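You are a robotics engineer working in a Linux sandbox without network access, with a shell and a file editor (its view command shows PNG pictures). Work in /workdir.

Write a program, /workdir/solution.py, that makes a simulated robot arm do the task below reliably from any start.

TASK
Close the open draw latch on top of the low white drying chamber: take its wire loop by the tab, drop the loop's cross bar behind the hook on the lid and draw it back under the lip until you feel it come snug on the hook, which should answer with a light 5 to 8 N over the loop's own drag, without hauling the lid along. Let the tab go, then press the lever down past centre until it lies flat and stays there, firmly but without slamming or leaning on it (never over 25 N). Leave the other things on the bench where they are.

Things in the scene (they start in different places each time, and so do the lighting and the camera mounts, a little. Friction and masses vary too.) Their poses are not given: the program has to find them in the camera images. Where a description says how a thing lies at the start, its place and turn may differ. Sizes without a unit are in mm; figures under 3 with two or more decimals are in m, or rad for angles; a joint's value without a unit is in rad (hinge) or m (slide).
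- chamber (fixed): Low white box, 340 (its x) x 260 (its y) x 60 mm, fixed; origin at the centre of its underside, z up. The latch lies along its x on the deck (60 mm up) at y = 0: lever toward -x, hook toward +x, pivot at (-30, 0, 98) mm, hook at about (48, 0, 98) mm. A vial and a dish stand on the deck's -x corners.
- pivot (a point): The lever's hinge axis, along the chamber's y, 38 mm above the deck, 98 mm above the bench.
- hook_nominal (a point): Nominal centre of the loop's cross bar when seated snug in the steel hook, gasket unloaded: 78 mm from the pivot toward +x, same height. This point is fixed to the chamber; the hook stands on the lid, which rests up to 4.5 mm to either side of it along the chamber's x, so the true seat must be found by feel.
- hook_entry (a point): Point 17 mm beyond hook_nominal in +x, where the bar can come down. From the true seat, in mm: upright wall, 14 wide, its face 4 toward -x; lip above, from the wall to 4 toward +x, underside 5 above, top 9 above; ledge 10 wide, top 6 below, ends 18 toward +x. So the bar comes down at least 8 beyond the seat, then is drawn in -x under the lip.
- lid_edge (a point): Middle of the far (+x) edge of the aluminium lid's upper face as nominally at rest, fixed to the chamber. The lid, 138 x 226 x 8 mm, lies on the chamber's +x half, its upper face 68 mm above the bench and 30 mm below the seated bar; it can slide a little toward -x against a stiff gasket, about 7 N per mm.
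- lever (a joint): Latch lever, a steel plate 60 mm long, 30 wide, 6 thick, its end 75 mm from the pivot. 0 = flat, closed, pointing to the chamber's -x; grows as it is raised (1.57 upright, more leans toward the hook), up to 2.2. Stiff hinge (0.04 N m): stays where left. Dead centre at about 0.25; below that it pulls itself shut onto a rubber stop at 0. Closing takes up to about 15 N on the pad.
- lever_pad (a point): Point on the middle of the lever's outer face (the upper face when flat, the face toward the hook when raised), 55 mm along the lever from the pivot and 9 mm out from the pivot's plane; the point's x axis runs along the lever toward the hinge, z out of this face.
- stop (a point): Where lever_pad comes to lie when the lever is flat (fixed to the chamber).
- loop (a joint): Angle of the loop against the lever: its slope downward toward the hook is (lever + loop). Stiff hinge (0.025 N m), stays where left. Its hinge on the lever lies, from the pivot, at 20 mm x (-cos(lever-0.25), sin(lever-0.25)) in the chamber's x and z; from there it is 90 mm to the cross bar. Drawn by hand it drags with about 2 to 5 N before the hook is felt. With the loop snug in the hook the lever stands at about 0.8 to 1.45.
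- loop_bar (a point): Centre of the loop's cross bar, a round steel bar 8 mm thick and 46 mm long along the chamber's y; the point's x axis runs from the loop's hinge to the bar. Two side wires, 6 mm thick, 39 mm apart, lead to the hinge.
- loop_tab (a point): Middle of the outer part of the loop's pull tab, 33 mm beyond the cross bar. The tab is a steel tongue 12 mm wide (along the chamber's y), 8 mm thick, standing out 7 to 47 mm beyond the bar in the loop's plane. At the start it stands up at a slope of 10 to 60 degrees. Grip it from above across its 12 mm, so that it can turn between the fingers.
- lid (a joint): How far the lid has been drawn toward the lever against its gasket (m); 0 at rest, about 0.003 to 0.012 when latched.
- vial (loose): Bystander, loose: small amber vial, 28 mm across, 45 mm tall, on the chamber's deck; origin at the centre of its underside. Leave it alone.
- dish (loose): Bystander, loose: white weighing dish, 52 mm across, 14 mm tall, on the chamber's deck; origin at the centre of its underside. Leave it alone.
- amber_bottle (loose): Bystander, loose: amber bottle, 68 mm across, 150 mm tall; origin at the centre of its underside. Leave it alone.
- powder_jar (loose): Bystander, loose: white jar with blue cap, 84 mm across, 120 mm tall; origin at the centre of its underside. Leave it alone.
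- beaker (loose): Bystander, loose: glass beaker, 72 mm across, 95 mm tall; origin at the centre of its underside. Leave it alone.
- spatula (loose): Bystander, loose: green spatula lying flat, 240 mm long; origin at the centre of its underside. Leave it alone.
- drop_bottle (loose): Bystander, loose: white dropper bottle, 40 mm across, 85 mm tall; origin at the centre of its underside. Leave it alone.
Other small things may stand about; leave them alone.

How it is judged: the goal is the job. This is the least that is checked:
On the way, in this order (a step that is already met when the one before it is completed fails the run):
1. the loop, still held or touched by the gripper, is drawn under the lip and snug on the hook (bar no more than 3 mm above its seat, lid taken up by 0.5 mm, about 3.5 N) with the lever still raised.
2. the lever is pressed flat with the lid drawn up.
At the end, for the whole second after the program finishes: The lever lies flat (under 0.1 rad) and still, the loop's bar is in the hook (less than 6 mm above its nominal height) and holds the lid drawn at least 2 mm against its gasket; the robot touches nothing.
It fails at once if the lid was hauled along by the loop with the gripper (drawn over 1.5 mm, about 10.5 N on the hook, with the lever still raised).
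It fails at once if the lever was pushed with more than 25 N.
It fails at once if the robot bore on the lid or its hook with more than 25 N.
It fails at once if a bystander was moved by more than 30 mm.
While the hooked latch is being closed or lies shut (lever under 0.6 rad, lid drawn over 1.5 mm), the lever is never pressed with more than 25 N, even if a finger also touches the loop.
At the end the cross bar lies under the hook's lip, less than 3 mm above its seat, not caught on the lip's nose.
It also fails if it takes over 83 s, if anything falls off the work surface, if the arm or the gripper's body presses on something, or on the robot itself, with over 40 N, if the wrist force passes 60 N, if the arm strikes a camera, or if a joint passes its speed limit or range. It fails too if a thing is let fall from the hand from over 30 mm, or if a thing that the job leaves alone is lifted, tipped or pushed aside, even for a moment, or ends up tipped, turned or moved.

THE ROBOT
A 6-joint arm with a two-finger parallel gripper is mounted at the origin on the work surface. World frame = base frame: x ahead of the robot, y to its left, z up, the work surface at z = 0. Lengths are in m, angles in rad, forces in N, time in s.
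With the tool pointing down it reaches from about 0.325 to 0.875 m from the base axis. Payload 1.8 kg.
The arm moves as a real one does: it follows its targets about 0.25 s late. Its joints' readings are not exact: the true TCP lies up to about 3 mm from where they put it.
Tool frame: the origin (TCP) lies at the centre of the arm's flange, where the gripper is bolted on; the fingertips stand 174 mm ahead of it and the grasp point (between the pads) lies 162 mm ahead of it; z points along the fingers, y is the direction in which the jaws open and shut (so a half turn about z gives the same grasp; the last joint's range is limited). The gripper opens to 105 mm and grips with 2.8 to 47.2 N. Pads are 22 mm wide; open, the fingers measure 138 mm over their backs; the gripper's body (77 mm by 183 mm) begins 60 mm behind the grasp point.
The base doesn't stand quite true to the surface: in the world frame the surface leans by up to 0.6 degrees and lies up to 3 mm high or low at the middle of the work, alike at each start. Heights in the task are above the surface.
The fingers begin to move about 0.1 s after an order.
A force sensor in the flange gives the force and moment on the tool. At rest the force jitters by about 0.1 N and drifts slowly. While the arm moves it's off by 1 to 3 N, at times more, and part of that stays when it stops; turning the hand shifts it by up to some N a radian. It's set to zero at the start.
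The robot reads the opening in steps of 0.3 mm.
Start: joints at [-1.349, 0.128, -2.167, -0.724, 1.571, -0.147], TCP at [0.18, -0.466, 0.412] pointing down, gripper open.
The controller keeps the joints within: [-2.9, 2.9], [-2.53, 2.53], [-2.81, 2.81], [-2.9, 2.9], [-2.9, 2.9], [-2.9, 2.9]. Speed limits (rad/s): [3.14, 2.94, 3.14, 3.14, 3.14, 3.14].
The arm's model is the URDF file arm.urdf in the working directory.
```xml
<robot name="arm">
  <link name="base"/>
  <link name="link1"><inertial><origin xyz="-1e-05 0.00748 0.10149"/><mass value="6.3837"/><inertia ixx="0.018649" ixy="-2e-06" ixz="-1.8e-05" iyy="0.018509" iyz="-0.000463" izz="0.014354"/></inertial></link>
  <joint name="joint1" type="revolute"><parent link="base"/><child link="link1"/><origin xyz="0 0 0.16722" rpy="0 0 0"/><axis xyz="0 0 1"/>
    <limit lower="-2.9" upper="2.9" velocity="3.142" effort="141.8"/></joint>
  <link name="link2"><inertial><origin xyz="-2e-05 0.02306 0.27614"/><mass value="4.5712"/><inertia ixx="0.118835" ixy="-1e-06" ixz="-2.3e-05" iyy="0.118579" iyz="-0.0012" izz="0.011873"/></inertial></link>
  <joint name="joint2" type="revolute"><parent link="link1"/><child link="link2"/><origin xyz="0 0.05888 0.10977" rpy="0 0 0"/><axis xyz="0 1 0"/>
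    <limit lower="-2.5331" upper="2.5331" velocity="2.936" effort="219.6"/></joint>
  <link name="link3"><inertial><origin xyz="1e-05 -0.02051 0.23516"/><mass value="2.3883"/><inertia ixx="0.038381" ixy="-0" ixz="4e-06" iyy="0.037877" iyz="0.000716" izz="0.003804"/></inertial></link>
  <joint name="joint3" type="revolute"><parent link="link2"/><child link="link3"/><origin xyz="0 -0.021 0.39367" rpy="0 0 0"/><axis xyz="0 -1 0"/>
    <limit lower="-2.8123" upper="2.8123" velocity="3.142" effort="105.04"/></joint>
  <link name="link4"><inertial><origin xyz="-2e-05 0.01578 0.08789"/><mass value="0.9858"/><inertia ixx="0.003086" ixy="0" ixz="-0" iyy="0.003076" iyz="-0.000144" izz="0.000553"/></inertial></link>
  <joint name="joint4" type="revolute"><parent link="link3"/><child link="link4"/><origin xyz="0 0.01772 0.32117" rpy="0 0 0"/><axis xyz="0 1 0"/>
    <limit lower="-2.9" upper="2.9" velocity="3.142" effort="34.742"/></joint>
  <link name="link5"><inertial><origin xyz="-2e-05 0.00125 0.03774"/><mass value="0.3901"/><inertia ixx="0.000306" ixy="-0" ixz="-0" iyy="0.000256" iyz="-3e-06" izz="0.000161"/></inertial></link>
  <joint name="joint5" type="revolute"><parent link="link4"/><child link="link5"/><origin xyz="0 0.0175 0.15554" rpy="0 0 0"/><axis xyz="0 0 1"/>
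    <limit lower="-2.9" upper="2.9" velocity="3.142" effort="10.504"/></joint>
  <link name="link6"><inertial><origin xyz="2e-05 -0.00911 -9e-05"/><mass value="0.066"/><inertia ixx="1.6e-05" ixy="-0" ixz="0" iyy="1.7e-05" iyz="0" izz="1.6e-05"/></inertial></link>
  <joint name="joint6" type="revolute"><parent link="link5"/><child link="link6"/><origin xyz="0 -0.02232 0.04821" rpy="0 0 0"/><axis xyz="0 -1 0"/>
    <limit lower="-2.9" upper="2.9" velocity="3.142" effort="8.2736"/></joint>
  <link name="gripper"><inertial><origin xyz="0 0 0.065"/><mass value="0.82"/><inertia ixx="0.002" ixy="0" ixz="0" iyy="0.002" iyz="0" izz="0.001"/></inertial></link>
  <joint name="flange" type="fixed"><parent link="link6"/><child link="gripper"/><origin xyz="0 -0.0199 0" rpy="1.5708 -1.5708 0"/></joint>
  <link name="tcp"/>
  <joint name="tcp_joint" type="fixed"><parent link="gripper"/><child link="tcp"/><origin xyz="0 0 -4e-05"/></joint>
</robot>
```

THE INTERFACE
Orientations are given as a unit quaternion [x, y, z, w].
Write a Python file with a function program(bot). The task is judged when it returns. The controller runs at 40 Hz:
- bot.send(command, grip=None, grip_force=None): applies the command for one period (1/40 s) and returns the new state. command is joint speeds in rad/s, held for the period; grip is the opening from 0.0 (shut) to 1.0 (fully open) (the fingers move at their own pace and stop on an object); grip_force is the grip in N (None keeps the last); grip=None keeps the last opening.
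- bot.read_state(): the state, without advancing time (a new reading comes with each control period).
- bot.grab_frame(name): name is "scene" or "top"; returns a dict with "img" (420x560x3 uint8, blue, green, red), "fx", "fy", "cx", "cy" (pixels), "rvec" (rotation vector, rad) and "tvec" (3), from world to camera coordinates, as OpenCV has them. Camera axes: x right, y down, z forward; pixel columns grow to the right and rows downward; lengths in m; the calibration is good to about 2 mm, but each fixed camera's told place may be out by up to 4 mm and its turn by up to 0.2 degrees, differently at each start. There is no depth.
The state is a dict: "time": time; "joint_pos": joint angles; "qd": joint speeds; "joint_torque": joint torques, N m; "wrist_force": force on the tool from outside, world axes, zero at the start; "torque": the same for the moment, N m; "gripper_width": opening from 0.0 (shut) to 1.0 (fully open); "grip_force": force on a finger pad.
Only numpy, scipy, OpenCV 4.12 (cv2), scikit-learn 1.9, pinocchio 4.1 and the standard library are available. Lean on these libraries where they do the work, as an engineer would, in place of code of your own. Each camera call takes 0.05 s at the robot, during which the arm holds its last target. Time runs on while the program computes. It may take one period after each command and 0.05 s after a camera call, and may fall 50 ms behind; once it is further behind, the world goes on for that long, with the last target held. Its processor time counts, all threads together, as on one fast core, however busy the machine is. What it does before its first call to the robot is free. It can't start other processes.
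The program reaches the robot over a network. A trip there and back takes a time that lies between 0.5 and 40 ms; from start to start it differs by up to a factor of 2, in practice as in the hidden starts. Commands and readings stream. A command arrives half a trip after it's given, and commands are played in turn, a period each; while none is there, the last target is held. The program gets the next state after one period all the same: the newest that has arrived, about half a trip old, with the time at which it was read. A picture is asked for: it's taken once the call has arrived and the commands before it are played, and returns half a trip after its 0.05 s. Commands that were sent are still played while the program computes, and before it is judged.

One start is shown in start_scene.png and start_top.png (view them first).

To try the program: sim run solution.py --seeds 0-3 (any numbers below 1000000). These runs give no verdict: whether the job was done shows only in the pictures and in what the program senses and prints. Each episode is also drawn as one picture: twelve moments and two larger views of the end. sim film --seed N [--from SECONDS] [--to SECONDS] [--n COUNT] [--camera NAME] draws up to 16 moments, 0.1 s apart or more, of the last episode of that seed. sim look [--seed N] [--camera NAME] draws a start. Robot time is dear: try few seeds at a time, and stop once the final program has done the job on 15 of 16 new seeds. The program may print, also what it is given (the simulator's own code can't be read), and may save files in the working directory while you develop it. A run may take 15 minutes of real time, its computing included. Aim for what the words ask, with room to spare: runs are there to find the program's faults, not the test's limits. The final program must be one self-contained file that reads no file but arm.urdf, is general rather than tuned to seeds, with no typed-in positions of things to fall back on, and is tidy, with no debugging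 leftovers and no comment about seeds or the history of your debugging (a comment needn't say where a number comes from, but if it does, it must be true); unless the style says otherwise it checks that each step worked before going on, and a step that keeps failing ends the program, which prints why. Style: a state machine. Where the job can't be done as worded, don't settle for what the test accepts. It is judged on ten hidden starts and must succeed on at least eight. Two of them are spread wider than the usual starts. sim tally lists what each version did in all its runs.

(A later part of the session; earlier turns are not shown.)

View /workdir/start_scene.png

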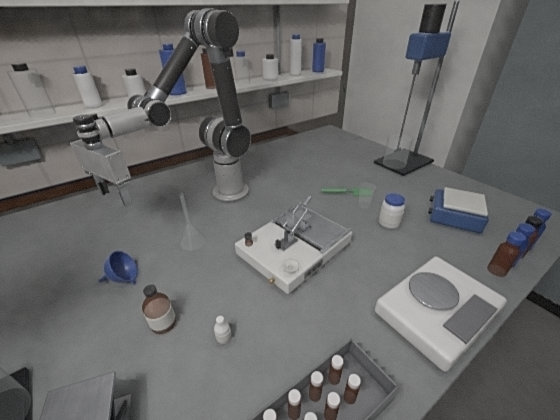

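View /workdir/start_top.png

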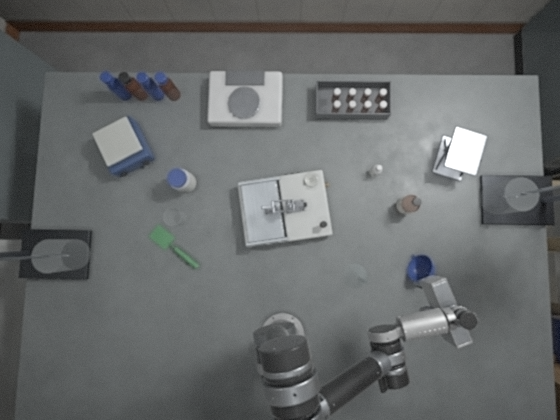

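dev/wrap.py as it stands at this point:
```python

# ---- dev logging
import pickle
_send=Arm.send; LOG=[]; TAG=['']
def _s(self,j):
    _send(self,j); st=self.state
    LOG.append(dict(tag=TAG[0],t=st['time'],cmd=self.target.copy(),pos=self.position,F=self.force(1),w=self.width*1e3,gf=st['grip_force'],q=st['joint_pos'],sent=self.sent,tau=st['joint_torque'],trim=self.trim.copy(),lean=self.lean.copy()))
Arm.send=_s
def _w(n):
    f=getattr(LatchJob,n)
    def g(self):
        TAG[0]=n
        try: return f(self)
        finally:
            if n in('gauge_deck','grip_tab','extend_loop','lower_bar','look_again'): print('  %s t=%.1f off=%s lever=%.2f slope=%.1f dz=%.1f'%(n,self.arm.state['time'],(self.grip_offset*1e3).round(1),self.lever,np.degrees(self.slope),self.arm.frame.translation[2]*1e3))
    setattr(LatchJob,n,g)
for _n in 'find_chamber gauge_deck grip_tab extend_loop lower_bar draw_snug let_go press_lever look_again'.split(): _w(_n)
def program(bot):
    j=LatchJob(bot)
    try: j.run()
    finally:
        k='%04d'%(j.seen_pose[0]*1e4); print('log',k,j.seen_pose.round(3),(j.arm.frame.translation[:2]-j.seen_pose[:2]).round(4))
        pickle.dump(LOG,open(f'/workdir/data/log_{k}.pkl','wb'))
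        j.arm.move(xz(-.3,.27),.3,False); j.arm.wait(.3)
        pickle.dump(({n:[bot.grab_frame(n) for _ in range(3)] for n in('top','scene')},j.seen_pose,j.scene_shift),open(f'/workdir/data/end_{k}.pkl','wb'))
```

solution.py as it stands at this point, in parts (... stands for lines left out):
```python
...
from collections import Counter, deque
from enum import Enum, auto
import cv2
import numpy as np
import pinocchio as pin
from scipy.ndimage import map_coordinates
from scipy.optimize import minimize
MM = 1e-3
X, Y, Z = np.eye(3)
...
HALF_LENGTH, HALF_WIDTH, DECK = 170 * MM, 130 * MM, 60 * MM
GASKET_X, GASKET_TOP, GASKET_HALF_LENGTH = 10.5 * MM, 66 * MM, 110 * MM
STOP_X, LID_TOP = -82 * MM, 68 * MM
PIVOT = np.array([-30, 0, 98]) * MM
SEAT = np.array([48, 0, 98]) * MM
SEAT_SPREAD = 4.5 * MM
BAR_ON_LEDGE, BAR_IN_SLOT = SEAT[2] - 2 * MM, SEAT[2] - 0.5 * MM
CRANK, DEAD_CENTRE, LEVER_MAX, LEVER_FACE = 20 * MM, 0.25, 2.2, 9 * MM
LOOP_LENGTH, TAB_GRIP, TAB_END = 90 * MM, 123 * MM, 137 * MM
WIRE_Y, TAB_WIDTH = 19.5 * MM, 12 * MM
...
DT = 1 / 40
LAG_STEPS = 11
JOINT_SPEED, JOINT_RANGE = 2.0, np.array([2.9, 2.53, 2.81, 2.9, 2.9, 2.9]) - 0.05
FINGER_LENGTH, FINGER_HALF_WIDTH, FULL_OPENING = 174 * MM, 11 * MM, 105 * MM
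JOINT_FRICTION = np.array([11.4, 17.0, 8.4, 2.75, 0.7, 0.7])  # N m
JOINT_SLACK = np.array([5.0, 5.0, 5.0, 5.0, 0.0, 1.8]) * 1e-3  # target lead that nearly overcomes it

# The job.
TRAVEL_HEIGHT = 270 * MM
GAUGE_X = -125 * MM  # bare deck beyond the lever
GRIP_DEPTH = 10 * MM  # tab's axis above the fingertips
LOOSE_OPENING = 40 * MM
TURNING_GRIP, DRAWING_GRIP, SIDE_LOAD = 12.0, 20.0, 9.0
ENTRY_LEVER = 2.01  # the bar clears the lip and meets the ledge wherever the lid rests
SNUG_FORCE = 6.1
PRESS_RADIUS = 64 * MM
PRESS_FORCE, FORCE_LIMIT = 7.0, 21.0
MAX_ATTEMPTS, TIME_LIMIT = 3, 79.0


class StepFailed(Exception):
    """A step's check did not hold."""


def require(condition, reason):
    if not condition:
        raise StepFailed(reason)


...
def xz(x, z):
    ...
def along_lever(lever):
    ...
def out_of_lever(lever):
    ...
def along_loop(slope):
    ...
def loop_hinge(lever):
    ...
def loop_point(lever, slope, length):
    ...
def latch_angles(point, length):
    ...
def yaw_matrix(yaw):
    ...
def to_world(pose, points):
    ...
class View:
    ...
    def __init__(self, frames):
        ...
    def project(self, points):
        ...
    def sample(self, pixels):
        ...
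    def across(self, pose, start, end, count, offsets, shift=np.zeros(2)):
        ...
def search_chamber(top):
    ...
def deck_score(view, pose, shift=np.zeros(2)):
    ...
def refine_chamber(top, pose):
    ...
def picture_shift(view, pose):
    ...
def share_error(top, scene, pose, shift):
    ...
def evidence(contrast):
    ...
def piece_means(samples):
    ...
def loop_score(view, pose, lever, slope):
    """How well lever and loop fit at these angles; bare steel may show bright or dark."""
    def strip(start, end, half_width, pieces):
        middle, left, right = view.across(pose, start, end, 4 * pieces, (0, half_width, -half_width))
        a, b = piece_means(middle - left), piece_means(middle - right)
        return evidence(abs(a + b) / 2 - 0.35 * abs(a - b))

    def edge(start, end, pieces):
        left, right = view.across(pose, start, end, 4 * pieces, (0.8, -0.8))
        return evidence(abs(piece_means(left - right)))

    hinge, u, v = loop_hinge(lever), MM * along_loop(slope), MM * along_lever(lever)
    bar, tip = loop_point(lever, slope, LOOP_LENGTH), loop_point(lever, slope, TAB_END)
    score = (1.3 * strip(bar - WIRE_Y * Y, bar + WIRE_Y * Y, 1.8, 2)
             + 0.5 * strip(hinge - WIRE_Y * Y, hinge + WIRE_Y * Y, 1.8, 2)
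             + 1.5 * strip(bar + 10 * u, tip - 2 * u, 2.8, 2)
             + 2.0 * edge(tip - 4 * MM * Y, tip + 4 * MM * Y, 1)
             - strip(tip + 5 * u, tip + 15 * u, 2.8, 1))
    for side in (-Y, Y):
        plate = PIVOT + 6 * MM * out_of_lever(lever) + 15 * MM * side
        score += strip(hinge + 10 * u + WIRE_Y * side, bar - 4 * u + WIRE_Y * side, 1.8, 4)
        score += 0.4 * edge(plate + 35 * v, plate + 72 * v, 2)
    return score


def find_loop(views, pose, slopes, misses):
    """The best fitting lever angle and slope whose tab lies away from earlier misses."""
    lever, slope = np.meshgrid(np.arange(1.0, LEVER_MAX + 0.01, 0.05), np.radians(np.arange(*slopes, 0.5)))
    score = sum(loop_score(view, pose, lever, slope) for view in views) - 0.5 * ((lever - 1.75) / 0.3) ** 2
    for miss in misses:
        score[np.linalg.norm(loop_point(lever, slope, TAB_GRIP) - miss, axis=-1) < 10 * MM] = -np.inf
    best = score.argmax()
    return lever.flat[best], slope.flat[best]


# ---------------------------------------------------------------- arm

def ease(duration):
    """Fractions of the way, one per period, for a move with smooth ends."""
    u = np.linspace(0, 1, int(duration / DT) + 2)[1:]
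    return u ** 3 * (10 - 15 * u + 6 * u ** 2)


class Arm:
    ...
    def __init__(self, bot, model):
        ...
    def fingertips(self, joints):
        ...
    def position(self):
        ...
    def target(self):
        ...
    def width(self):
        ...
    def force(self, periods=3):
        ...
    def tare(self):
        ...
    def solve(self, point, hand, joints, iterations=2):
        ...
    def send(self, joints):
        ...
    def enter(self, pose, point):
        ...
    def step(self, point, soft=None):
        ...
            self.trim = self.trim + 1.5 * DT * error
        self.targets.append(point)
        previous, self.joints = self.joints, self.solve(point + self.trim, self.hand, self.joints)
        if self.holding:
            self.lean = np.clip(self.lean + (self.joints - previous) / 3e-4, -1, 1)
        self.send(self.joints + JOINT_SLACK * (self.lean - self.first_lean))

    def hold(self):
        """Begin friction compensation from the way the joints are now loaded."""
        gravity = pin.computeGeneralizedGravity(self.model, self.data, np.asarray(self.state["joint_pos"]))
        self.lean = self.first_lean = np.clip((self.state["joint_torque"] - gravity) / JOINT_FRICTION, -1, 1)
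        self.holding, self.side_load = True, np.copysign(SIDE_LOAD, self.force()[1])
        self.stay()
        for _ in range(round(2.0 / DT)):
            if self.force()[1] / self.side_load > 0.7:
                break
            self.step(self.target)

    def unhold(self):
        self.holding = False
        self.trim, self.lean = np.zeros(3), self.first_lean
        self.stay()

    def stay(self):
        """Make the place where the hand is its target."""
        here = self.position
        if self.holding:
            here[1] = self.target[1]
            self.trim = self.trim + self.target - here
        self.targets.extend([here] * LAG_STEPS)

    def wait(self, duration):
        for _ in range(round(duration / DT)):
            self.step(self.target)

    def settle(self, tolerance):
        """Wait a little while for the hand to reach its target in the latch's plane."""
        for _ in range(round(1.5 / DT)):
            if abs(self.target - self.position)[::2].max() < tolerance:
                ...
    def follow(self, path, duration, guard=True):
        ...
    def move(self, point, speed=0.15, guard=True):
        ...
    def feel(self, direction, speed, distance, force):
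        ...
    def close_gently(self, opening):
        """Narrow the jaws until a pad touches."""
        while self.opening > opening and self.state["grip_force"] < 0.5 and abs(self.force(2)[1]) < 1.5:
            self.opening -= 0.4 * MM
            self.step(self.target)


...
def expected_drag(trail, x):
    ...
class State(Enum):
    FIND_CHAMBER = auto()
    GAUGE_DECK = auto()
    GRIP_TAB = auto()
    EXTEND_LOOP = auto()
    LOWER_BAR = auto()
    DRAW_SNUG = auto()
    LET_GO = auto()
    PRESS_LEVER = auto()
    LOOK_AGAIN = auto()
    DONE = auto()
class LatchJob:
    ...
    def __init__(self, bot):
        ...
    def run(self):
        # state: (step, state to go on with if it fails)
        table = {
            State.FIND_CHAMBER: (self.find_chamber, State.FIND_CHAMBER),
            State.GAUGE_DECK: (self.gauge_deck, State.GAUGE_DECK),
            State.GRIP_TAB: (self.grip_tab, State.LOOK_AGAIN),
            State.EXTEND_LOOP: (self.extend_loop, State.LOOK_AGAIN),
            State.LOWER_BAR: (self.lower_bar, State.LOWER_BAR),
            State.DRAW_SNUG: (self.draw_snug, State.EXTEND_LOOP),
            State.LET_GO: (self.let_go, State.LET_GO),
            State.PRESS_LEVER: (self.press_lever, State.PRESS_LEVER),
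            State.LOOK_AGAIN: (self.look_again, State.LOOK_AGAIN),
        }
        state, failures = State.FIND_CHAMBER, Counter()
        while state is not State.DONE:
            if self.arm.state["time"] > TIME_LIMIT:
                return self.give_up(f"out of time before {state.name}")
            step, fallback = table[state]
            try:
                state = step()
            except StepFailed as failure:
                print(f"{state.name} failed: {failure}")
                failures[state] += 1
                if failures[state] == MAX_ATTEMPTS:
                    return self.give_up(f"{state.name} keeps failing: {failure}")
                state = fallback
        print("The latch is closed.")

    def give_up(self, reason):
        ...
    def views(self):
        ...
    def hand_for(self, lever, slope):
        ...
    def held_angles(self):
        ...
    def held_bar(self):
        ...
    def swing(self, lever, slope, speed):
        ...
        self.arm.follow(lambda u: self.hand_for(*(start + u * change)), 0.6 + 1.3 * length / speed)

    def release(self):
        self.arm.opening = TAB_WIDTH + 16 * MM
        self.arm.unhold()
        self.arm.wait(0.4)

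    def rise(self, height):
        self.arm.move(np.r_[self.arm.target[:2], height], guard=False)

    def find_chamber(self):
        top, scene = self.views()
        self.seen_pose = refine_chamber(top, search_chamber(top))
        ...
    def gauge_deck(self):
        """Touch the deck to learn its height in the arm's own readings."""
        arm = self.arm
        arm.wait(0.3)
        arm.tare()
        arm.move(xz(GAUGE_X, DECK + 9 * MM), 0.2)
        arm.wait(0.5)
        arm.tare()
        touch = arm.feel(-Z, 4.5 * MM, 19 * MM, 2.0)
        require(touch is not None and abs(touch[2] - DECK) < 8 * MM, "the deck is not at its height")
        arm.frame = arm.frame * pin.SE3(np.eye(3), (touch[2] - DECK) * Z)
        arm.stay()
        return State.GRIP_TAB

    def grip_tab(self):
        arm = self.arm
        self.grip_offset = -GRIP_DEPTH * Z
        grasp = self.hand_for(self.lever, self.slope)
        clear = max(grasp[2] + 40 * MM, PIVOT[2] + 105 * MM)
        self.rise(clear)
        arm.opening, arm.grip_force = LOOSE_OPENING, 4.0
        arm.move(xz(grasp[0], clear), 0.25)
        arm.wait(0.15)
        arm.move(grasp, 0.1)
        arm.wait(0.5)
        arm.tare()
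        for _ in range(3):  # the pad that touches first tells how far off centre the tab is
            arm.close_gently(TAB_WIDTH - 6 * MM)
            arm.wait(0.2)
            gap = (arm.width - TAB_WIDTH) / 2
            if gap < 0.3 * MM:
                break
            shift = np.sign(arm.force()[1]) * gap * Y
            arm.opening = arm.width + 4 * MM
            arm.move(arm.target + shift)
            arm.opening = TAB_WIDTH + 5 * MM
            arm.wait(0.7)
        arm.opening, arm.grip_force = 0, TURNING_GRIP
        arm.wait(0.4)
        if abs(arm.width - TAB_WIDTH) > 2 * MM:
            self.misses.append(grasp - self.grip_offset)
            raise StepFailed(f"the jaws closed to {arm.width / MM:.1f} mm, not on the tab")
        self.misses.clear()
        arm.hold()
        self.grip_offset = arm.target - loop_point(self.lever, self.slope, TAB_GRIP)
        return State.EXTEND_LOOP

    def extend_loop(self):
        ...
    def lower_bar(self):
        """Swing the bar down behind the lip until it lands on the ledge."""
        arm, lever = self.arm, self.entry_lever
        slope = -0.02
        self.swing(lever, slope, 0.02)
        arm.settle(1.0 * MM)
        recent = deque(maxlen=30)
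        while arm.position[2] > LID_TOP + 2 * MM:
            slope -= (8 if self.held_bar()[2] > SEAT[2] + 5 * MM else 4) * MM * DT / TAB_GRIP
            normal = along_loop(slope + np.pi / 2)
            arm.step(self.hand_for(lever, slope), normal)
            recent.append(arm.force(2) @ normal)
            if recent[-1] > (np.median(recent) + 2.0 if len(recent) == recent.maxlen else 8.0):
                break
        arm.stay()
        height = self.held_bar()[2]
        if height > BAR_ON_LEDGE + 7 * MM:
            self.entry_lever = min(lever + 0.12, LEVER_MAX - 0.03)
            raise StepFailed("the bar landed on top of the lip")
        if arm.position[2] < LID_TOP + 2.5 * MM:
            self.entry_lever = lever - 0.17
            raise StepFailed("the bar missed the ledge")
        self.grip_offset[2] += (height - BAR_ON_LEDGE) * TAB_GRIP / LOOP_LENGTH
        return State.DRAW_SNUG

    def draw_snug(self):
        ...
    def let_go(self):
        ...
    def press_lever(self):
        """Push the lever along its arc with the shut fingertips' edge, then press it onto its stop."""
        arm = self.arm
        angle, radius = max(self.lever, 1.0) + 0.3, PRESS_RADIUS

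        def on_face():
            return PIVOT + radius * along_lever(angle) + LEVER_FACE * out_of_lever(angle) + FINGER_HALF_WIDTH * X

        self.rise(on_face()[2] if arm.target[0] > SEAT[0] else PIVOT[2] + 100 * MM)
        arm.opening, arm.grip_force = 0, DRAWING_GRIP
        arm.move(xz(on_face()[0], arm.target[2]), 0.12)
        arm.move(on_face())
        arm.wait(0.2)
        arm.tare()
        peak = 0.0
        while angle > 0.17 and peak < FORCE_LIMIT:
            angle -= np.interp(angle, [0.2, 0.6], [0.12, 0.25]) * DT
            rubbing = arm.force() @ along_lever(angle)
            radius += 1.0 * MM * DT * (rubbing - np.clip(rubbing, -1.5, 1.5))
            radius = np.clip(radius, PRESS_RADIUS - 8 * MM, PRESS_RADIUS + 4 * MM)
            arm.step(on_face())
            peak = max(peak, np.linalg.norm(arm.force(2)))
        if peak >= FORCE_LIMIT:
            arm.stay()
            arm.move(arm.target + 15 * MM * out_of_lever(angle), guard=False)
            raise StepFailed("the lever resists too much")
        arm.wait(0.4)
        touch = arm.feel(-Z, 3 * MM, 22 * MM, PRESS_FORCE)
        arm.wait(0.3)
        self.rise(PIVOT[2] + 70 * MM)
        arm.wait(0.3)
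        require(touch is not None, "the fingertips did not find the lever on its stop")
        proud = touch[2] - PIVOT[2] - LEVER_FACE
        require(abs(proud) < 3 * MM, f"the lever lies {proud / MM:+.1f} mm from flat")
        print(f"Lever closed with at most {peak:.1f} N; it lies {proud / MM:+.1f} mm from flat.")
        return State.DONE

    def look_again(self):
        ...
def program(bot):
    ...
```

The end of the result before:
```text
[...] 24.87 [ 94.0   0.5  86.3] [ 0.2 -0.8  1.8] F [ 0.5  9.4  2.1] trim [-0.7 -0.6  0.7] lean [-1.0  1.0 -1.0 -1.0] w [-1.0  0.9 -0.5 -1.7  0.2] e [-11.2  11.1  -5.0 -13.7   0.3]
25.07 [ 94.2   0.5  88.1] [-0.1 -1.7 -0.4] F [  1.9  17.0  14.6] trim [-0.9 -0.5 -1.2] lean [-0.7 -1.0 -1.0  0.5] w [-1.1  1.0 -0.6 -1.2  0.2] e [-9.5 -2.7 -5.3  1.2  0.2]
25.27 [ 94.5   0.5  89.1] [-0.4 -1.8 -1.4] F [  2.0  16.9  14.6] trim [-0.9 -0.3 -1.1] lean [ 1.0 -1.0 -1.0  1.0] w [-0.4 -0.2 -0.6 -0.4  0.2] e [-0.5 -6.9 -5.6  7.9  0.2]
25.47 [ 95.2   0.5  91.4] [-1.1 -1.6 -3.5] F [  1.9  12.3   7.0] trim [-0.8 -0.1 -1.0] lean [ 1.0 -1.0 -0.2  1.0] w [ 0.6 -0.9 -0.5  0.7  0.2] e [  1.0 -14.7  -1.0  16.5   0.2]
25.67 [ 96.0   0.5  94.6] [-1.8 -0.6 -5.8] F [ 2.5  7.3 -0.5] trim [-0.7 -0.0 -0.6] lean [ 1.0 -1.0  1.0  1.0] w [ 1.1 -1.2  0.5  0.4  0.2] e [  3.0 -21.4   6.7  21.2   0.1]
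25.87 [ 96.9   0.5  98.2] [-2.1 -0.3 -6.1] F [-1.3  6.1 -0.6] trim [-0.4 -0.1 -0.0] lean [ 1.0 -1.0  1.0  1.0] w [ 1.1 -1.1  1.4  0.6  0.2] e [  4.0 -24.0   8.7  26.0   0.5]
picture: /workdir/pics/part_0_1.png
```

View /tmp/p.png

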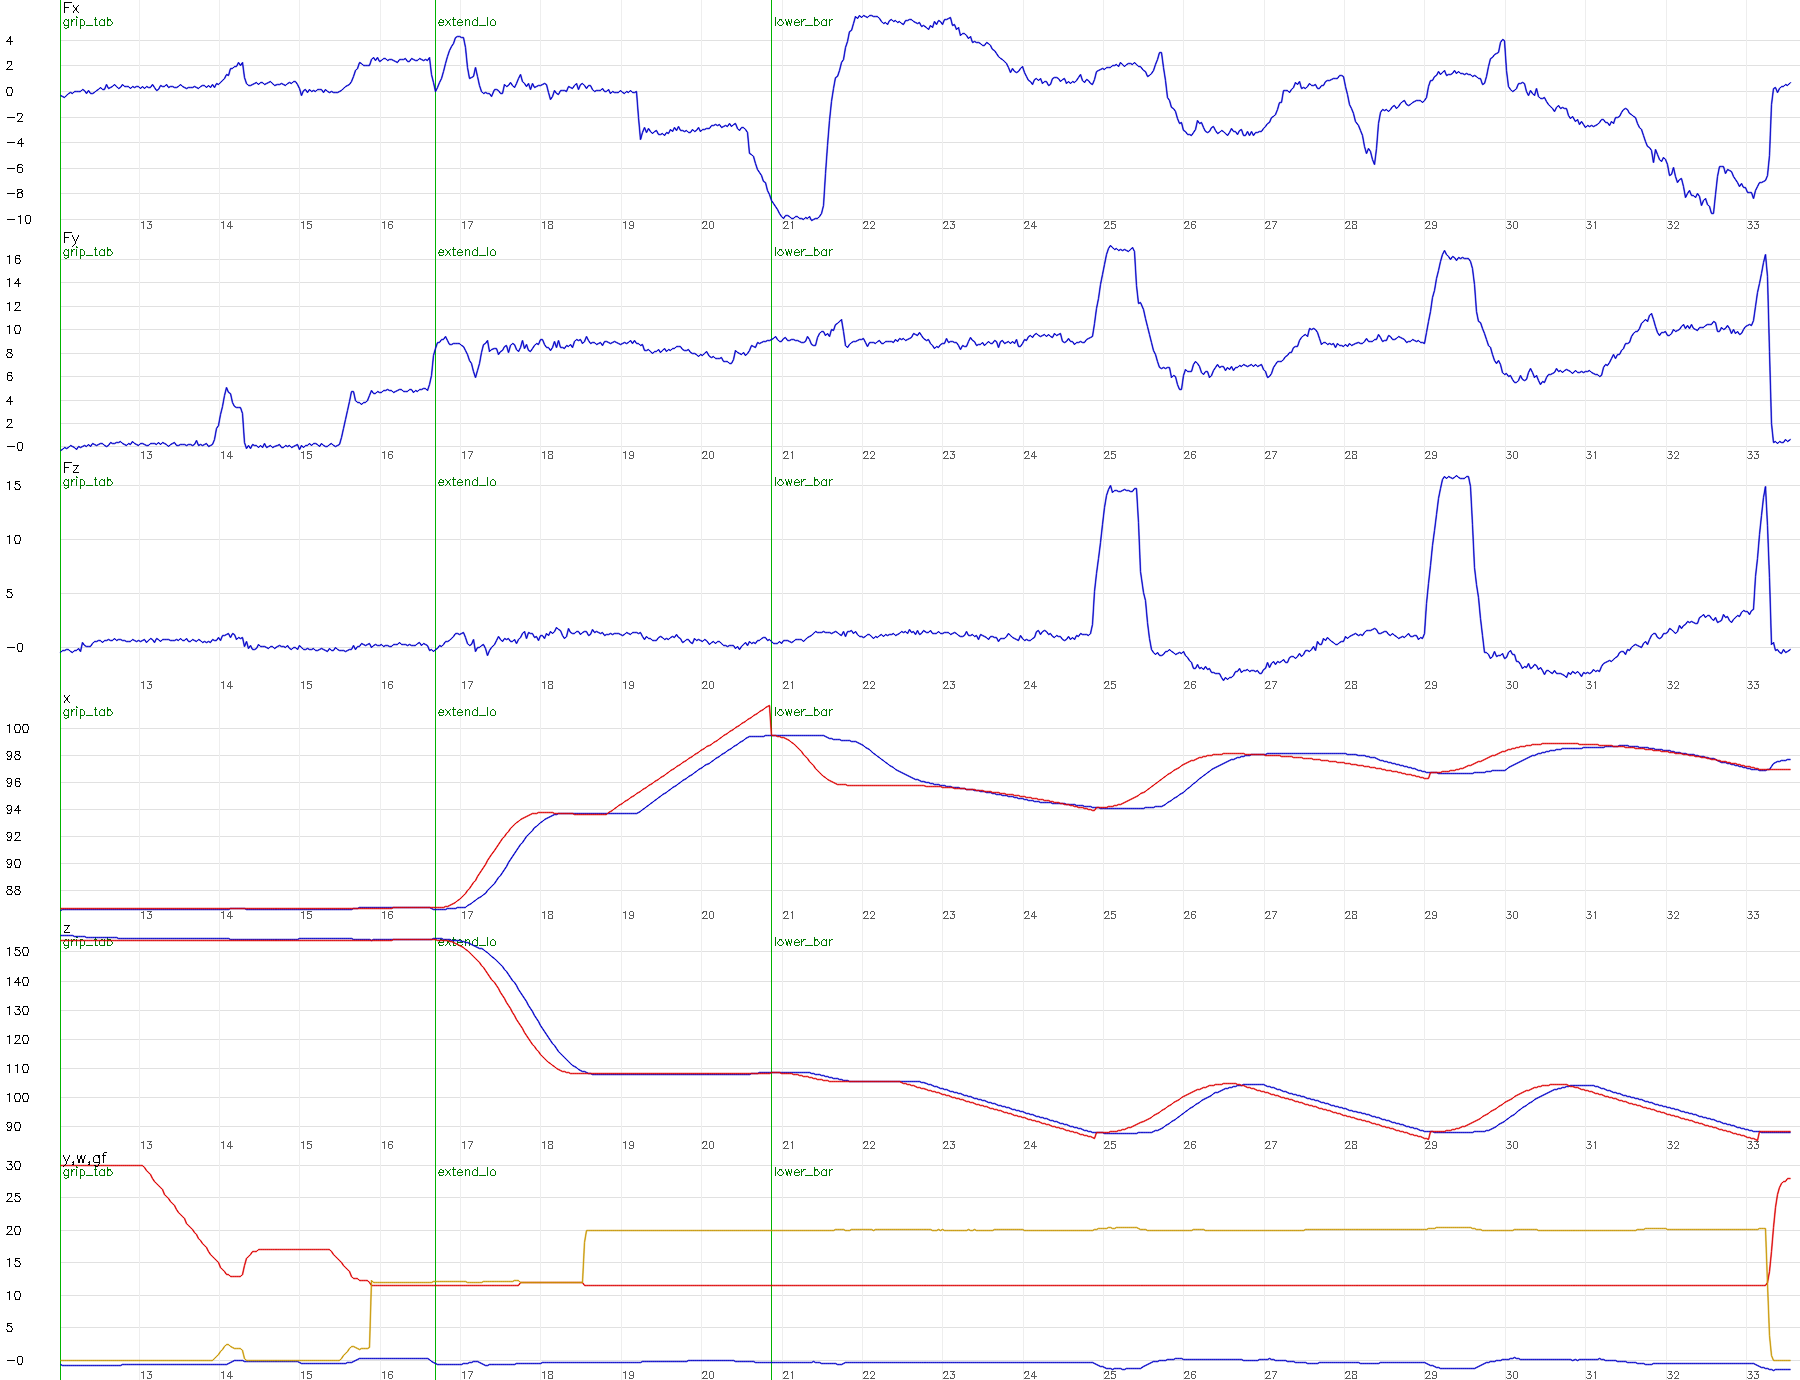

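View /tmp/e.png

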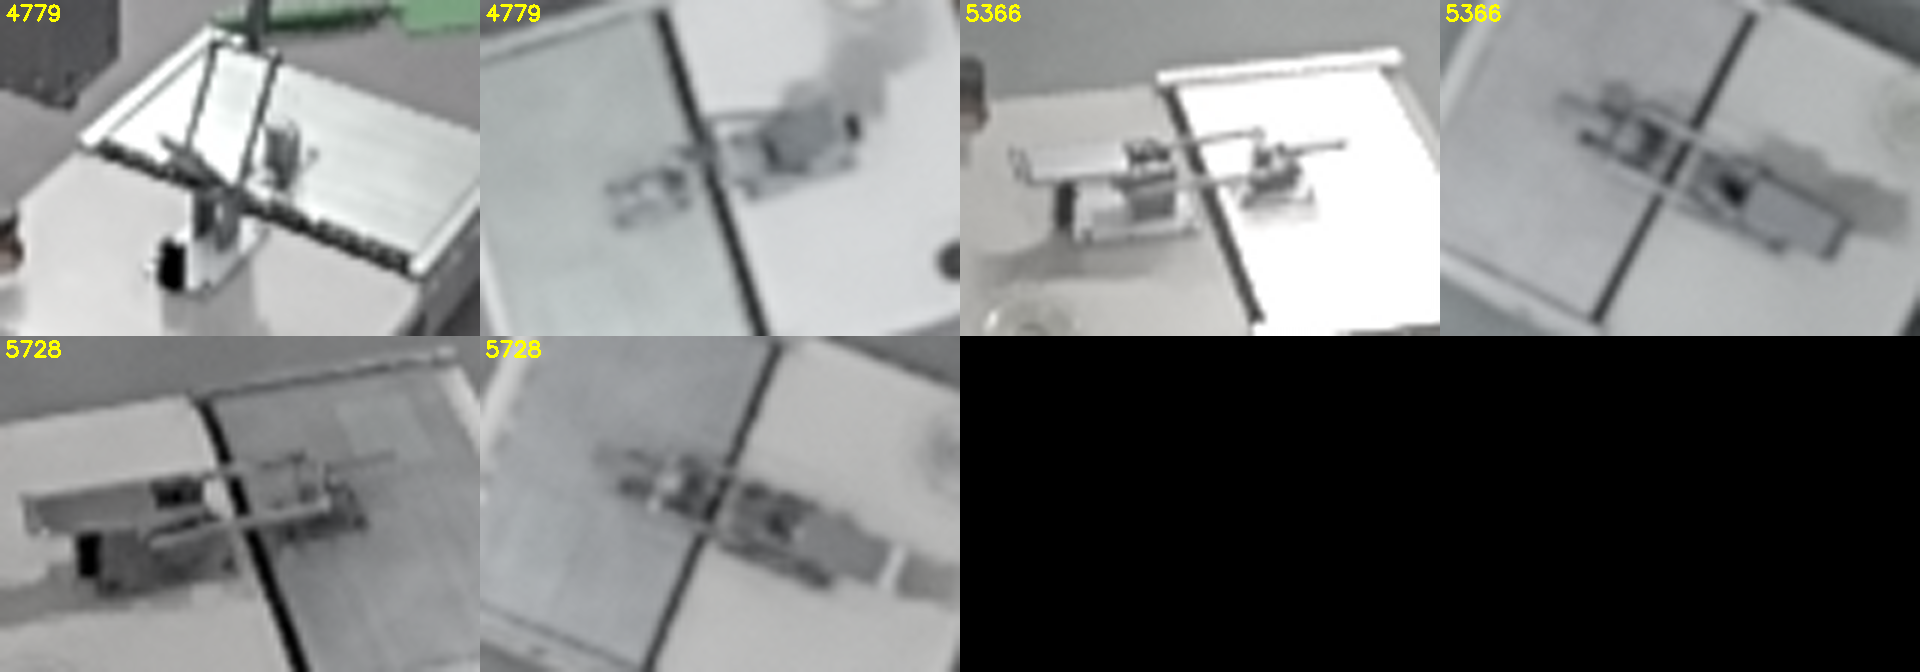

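```bash
cd /workdir; cat > dev/v3.py <<'E'
import sys,pickle; sys.path.insert(0,'.')
from solution import *
T=[]
for k,hy in ((1,[(1.95,22),(1.9,17.5)]),(0,[(1.85,17),(1.85,16)])):
    fr,_=pickle.load(open(f'data/s{k}.pkl','rb')); top,sc=View(fr['top']),View(fr['scene'])
    p=refine_chamber(top,search_chamber(top)); sh=picture_shift(sc,p); sc.centre=sc.centre+sh; print(sh)
    row=[]
    for v,n,h in((sc,'scene',0),(sc,'scene',1),(top,'top',1)):
        u0=v.project(to_world(p,np.array([.01,0,.12]))).round()
        im=np.mean([f['img'] for f in fr[n]],0).astype(np.float32)
        im=cv2.resize(cv2.getRectSubPix(im,(62,62),tuple(u0-.5)),None,fx=10,fy=10,interpolation=cv2.INTER_CUBIC).clip(0,255).astype(np.uint8)
        P=lambda q:tuple(((v.project(to_world(p,np.array(q)))-u0+[31,31]+.5)*10-.5).round().astype(int))
        if h:
          for (a,s),c in zip(hy,((0,0,255),(255,80,0))):
            s=np.radians(s);H=loop_hinge(a);B=loop_point(a,s,.09);y=Y*WIRE_Y
            for q1,q2 in((H+y,B+y),(H-y,B-y),(B+y,B-y),(H+y,H-y),(loop_point(a,s,.097),loop_point(a,s,.137))): cv2.line(im,P(q1),P(q2),c,1,cv2.LINE_AA)
          for q1,q2 in(([GASKET_X,-.11,GASKET_TOP],[GASKET_X,.11,GASKET_TOP]),([STOP_X,0,.06],[STOP_X,0,.101]),([-.03,-.015,.098],[-.03,.015,.098]),([.052,-.007,.107],[.052,.007,.107])): cv2.line(im,P(q1),P(q2),(0,255,0),1,cv2.LINE_AA)
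        row.append(im)
    T.append(np.hstack(row))
cv2.imwrite('/tmp/a.png',np.vstack(T))
E
python3 dev/v3.py
```

View /tmp/a.png

```text
[5.32907052e-15 2.40000000e+00]
[5.32907052e-15 2.00000000e-01]
```

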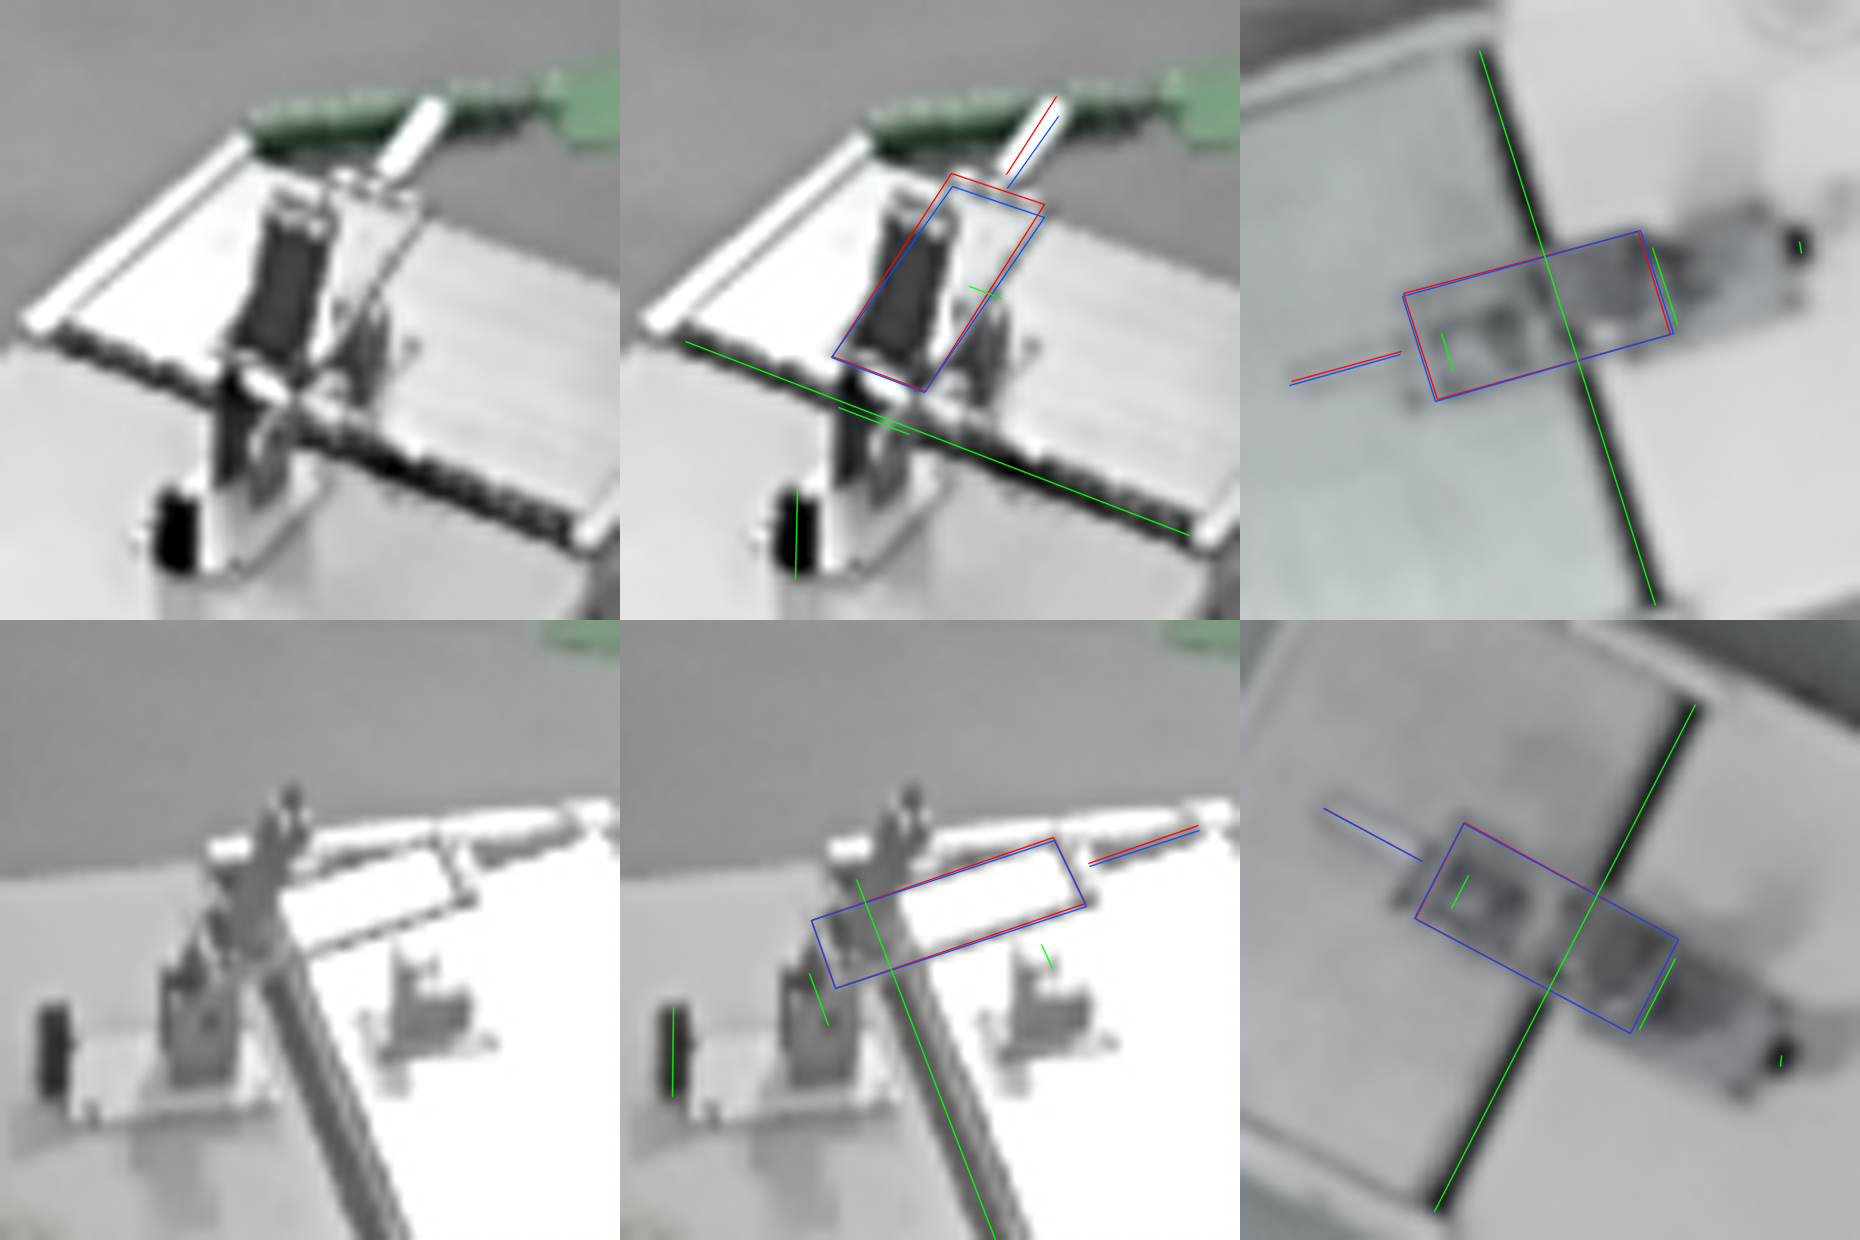

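```bash
cd /workdir; python3 - <<'E'
s=open('solution.py').read()
def rep(a,b):
    global s
    assert s.count(a)==1,a
    s=s.replace(a,b)
def between(a,b,new):
    global s
    i=s.index(a); j=s.index(b,i); s=s[:i]+new+s[j:]
rep('''    bar, tip = loop_point(lever, slope, LOOP_LENGTH), loop_point(lever, slope, TAB_END)
''','''    up = MM * along_loop(slope + np.pi / 2)  # the cameras see the upper faces, not the axes
    bar = loop_point(lever, slope, LOOP_LENGTH) + up
    tip = loop_point(lever, slope, TAB_END) + 3 * up
''')
rep("strip(bar + 10 * u, tip - 2 * u, 2.8, 2)","strip(tip - 37 * u, tip - 2 * u, 2.8, 2)")
between("def find_loop","# ---------------------------------------------------------------- arm",'''def find_loop(views, pose, slopes, misses):
    """Lever angle and slope, averaged around the best fit whose tab lies away from earlier misses."""
    lever, slope = np.meshgrid(np.arange(1.0, LEVER_MAX + 0.01, 0.05), np.radians(np.arange(*slopes, 0.5)))
    score = sum(loop_score(view, pose, lever, slope) for view in views) - 0.5 * ((lever - 1.75) / 0.3) ** 2
    tab = loop_point(lever, slope, TAB_GRIP)
    for miss in misses:
        score[np.linalg.norm(tab - miss, axis=-1) < 10 * MM] = -np.inf
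    best = np.unravel_index(score.argmax(), score.shape)
    weights = np.exp((score - score[best]) / 0.5) * (np.linalg.norm(tab - tab[best], axis=-1) < 15 * MM)
    return np.average(lever, weights=weights), np.average(slope, weights=weights)


''')
rep('''    """A step's check did not hold."""
''','''    """A step's check did not hold; resume may name the state that puts it right."""

    def __init__(self, reason, resume=None):
        super().__init__(reason)
        self.resume = resume
''')
rep("state = fallback","state = failure.resume or fallback")
rep("GRIP_DEPTH = 10 * MM","GRIP_DEPTH = 11.5 * MM")
between("    def hold(self)","    def unhold",'''    def hold(self):
        """Take up the side load and begin friction compensation from the joints' present loading."""
        self.side_load = np.copysign(SIDE_LOAD, self.force()[1])
        self.feel(-np.sign(self.side_load) * Y, 3 * MM, 7 * MM, 6.0)
        self.wait(0.3)
        gravity = pin.computeGeneralizedGravity(self.model, self.data, np.asarray(self.state["joint_pos"]))
        self.lean = self.first_lean = np.clip((self.state["joint_torque"] - gravity) / JOINT_FRICTION, -1, 1)
        self.trim = self.target - self.position
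        self.stay()
        self.holding = True

''')
rep('''            self.trim = self.trim + self.target - here
''','')
rep('''    def wait(self, duration):
        for _ in range(round(duration / DT)):
            self.step(self.target)''','''    def wait(self, duration, soft=None):
        for _ in range(round(duration / DT)):
            self.step(self.target, soft)''')
rep('''        arm.stay()
        arm.wait(0.3)
        seat''','''        arm.wait(0.5, X)
        arm.stay()
        seat''')
rep("if gap < 0.3 * MM:","if gap < 0.5 * MM:")
rep("self.opening -= 0.4 * MM","self.opening -= 0.5 * MM")
rep("LOOSE_OPENING = 40 * MM","LOOSE_OPENING = 36 * MM")
rep("(8 if self.held_bar()[2] > SEAT[2] + 5 * MM else 4)","(6 if self.held_bar()[2] > SEAT[2] + 5 * MM else 4)")
rep("slope = -0.02","slope = -0.03")
between("        height = self.held_bar()[2]\n","        return State.DRAW_SNUG",'''        on_ledge = latch_angles(xz(self.held_bar()[0], BAR_ON_LEDGE), LOOP_LENGTH)
        depth = loop_point(*on_ledge, TAB_GRIP)[2] - arm.position[2]
        if depth < -3 * MM:
            self.entry_lever = min(lever + 0.1, LEVER_MAX - 0.05)
            raise StepFailed("the bar landed on top of the lip")
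        self.grip_offset[2] = -depth
        if arm.position[2] < LID_TOP + 3.5 * MM:
            self.entry_lever = lever - 0.06
            self.leave_level()
            raise StepFailed("the fingertips came down to the lid before the bar met the ledge", State.GRIP_TAB)
        if depth < 3 * MM:
            self.leave_level()
            raise StepFailed("the tab is held by the very fingertips", State.GRIP_TAB)
''')
rep('''    def rise(self''','''    def leave_level(self):
        """Let go of the loop where it can be gripped afresh."""
        self.swing(1.9, 0.0, 0.05)
        self.arm.settle(MM)
        self.lever, self.slope = self.held_angles()
        self.release()

    def rise(self''')
rep("angle, radius = max(self.lever, 1.0) + 0.3, PRESS_RADIUS","angle, radius = max(self.lever, 1.0) + 0.25, PRESS_RADIUS")
rep("while angle > 0.17 and","while angle > 0.12 and")
rep("PRESS_FORCE, FORCE_LIMIT = 7.0, 21.0","PRESS_FORCE, FORCE_LIMIT = 6.0, 21.0")
open('solution.py','w').write(s)
s=open('dev/wrap.py').read()
rep("j.arm.move(xz(-.3,.27)","j.rise(.27); j.arm.move(xz(-.3,.27)")
rep("lever=%.2f slope=%.1f","lever=%.3f slope=%.2f")
open('dev/wrap.py','w').write(s)
E
cat solution.py dev/wrap.py > dev/t.py; sim run dev/t.py --seeds 1,3,8,9,16,22 | grep -v -e drawn -e gauge_deck
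```

```text
seed 1: ran (53.83 s, 0.42 s of it while the program computed)
  peaks (forces smoothed over 0.04 s; joint_speed as a share of its limit): {'wrist_N': 15.15, 'joint_speed': 0.38}
  printed:
      grip_tab t=14.5 off=[  0.1   0.2 -11.4] lever=1.877 slope=19.32 dz=0.2
      extend_loop t=18.4 off=[ -1.3   0.2 -11.4] lever=1.877 slope=19.32 dz=0.2
      lower_bar t=23.4 off=[-1.3  0.2 -5.5] lever=1.877 slope=19.32 dz=0.2
    Snug -0.9 mm from the nominal seat, 6.1 N over a drag of 6.0 N.
    Lever closed with at most 9.7 N; it lies -0.3 mm from flat.
    The latch is closed.
    log 4779 [0.478 0.102 1.898] [ 0.0025 -0.0017]
seed 3: ran (76.3 s, 0.65 s of it while the program computed)
  peaks (forces smoothed over 0.04 s; joint_speed as a share of its limit): {'wrist_N': 33.98, 'joint_speed': 0.38}
  printed:
      grip_tab t=17.3 off=[  0.1   0.4 -11.7] lever=1.795 slope=24.24 dz=0.9
      extend_loop t=21.6 off=[ -0.9   0.4 -11.7] lever=1.795 slope=24.24 dz=0.9
      lower_bar t=26.9 off=[-0.9  0.4 -6.4] lever=1.795 slope=24.24 dz=0.9
    DRAW_SNUG failed: the hand met something in its way
      extend_loop t=41.4 off=[-0.9  0.4 -6.4] lever=1.795 slope=24.24 dz=0.9
    EXTEND_LOOP failed: the hand met something in its way
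      look_again t=45.8 off=[-0.9  0.4 -6.4] lever=1.293 slope=-6.25 dz=0.9
      grip_tab t=53.7 off=[ -0.1   0.4 -11.4] lever=1.293 slope=-6.25 dz=0.9
      extend_loop t=54.5 off=[ -0.1   0.4 -11.4] lever=1.293 slope=-6.25 dz=0.9
    EXTEND_LOOP failed: the hand met something in its way
      look_again t=58.9 off=[ -0.1   0.4 -11.4] lever=1.229 slope=-6.59 dz=0.9
      grip_tab t=69.2 off=[  0.2   0.4 -11.5] lever=1.229 slope=-6.59 dz=0.9
      extend_loop t=69.9 off=[  0.2   0.4 -11.5] lever=1.229 slope=-6.59 dz=0.9
    EXTEND_LOOP failed: the hand met something in its way
    Giving up, EXTEND_LOOP keeps failing: the hand met something in its way
    log 5843 [ 0.584 -0.078  1.654] [0.0021 0.0009]
seed 8: ran (53.38 s, 0.59 s of it while the program computed)
  peaks (forces smoothed over 0.04 s; joint_speed as a share of its limit): {'wrist_N': 15.8, 'joint_speed': 0.38}
  printed:
      grip_tab t=14.5 off=[  0.1   0.1 -11.3] lever=1.905 slope=23.59 dz=0.2
      extend_loop t=19.2 off=[  0.8   0.1 -11.3] lever=1.905 slope=23.59 dz=0.2
      lower_bar t=24.0 off=[ 0.8  0.1 -4.4] lever=1.905 slope=23.59 dz=0.2
    Snug +2.4 mm from the nominal seat, 6.3 N over a drag of 3.7 N.
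    Lever closed with at most 9.7 N; it lies -0.3 mm from flat.
    The latch is closed.
    log 5000 [0.5   0.105 1.846] [ 0.0042 -0.0007]
seed 9: ran (55.04 s, 0.48 s of it while the program computed)
  peaks (forces smoothed over 0.04 s; joint_speed as a share of its limit): {'wrist_N': 15.28, 'joint_speed': 0.38}
  printed:
      grip_tab t=14.3 off=[  0.2   0.3 -11.5] lever=1.971 slope=31.10 dz=0.4
      extend_loop t=19.1 off=[ -0.1   0.3 -11.5] lever=1.971 slope=31.10 dz=0.4
      lower_bar t=24.7 off=[-0.1  0.3 -7.7] lever=1.971 slope=31.10 dz=0.4
    Snug +0.7 mm from the nominal seat, 6.4 N over a drag of 6.2 N.
    Lever closed with at most 8.6 N; it lies -0.3 mm from flat.
    The latch is closed.
    log 4884 [0.488 0.059 1.838] [-0.0017 -0.0026]
seed 16: ran (55.07 s, 0.53 s of it while the program computed)
  peaks (forces smoothed over 0.04 s; joint_speed as a share of its limit): {'wrist_N': 16.26, 'joint_speed': 0.39}
  printed:
      grip_tab t=16.1 off=[  0.6  -0.6 -12. ] lever=1.857 slope=15.77 dz=0.2
      extend_loop t=20.7 off=[ -0.4  -0.6 -12. ] lever=1.857 slope=15.77 dz=0.2
      lower_bar t=26.0 off=[-0.4 -0.6 -7.6] lever=1.857 slope=15.77 dz=0.2
    Snug +0.1 mm from the nominal seat, 6.5 N over a drag of 4.9 N.
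    Lever closed with at most 10.5 N; it lies -0.4 mm from flat.
    The latch is closed.
    log 4340 [0.434 0.088 1.43 ] [0.0046 0.002 ]
seed 22: ran (83.93 s, 0.54 s of it while the program computed)
  peaks (forces smoothed over 0.04 s; joint_speed as a share of its limit): {'wrist_N': 51.87, 'joint_speed': 0.37}
  printed:
      grip_tab t=15.1 off=[  0.4   0.6 -11.8] lever=1.526 slope=52.81 dz=1.1
      extend_loop t=20.8 off=[ -1.4   0.6 -11.8] lever=1.526 slope=52.81 dz=1.1
      lower_bar t=26.9 off=[-1.4  0.6 -8.9] lever=1.526 slope=52.81 dz=1.1
    DRAW_SNUG failed: the hand met something in its way
      extend_loop t=43.7 off=[-1.4  0.6 -8.9] lever=1.526 slope=52.81 dz=1.1
    EXTEND_LOOP failed: the hand met something in its way
      look_again t=48.2 off=[-1.4  0.6 -8.9] lever=1.484 slope=-6.86 dz=1.1
      grip_tab t=57.1 off=[  0.    0.2 -11. ] lever=1.484 slope=-6.86 dz=1.1
      extend_loop t=57.7 off=[  0.    0.2 -11. ] lever=1.484 slope=-6.86 dz=1.1
    EXTEND_LOOP failed: the hand met something in its way
      look_again t=62.1 off=[  0.    0.2 -11. ] lever=1.466 slope=-6.85 dz=1.1
      grip_tab t=71.2 off=[ -0.    0.3 -11. ] lever=1.466 slope=-6.85 dz=1.1
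      extend_loop t=77.5 off=[ -0.    0.3 -11. ] lever=1.466 slope=-6.85 dz=1.1
    EXTEND_LOOP failed: the loop came out without meeting the lever's end stop
    Giving up, EXTEND_LOOP keeps failing: the loop came out without meeting the lever's end stop
    log 6015 [ 0.602 -0.114  1.72 ] [0.0024 0.0002]
6 run
```

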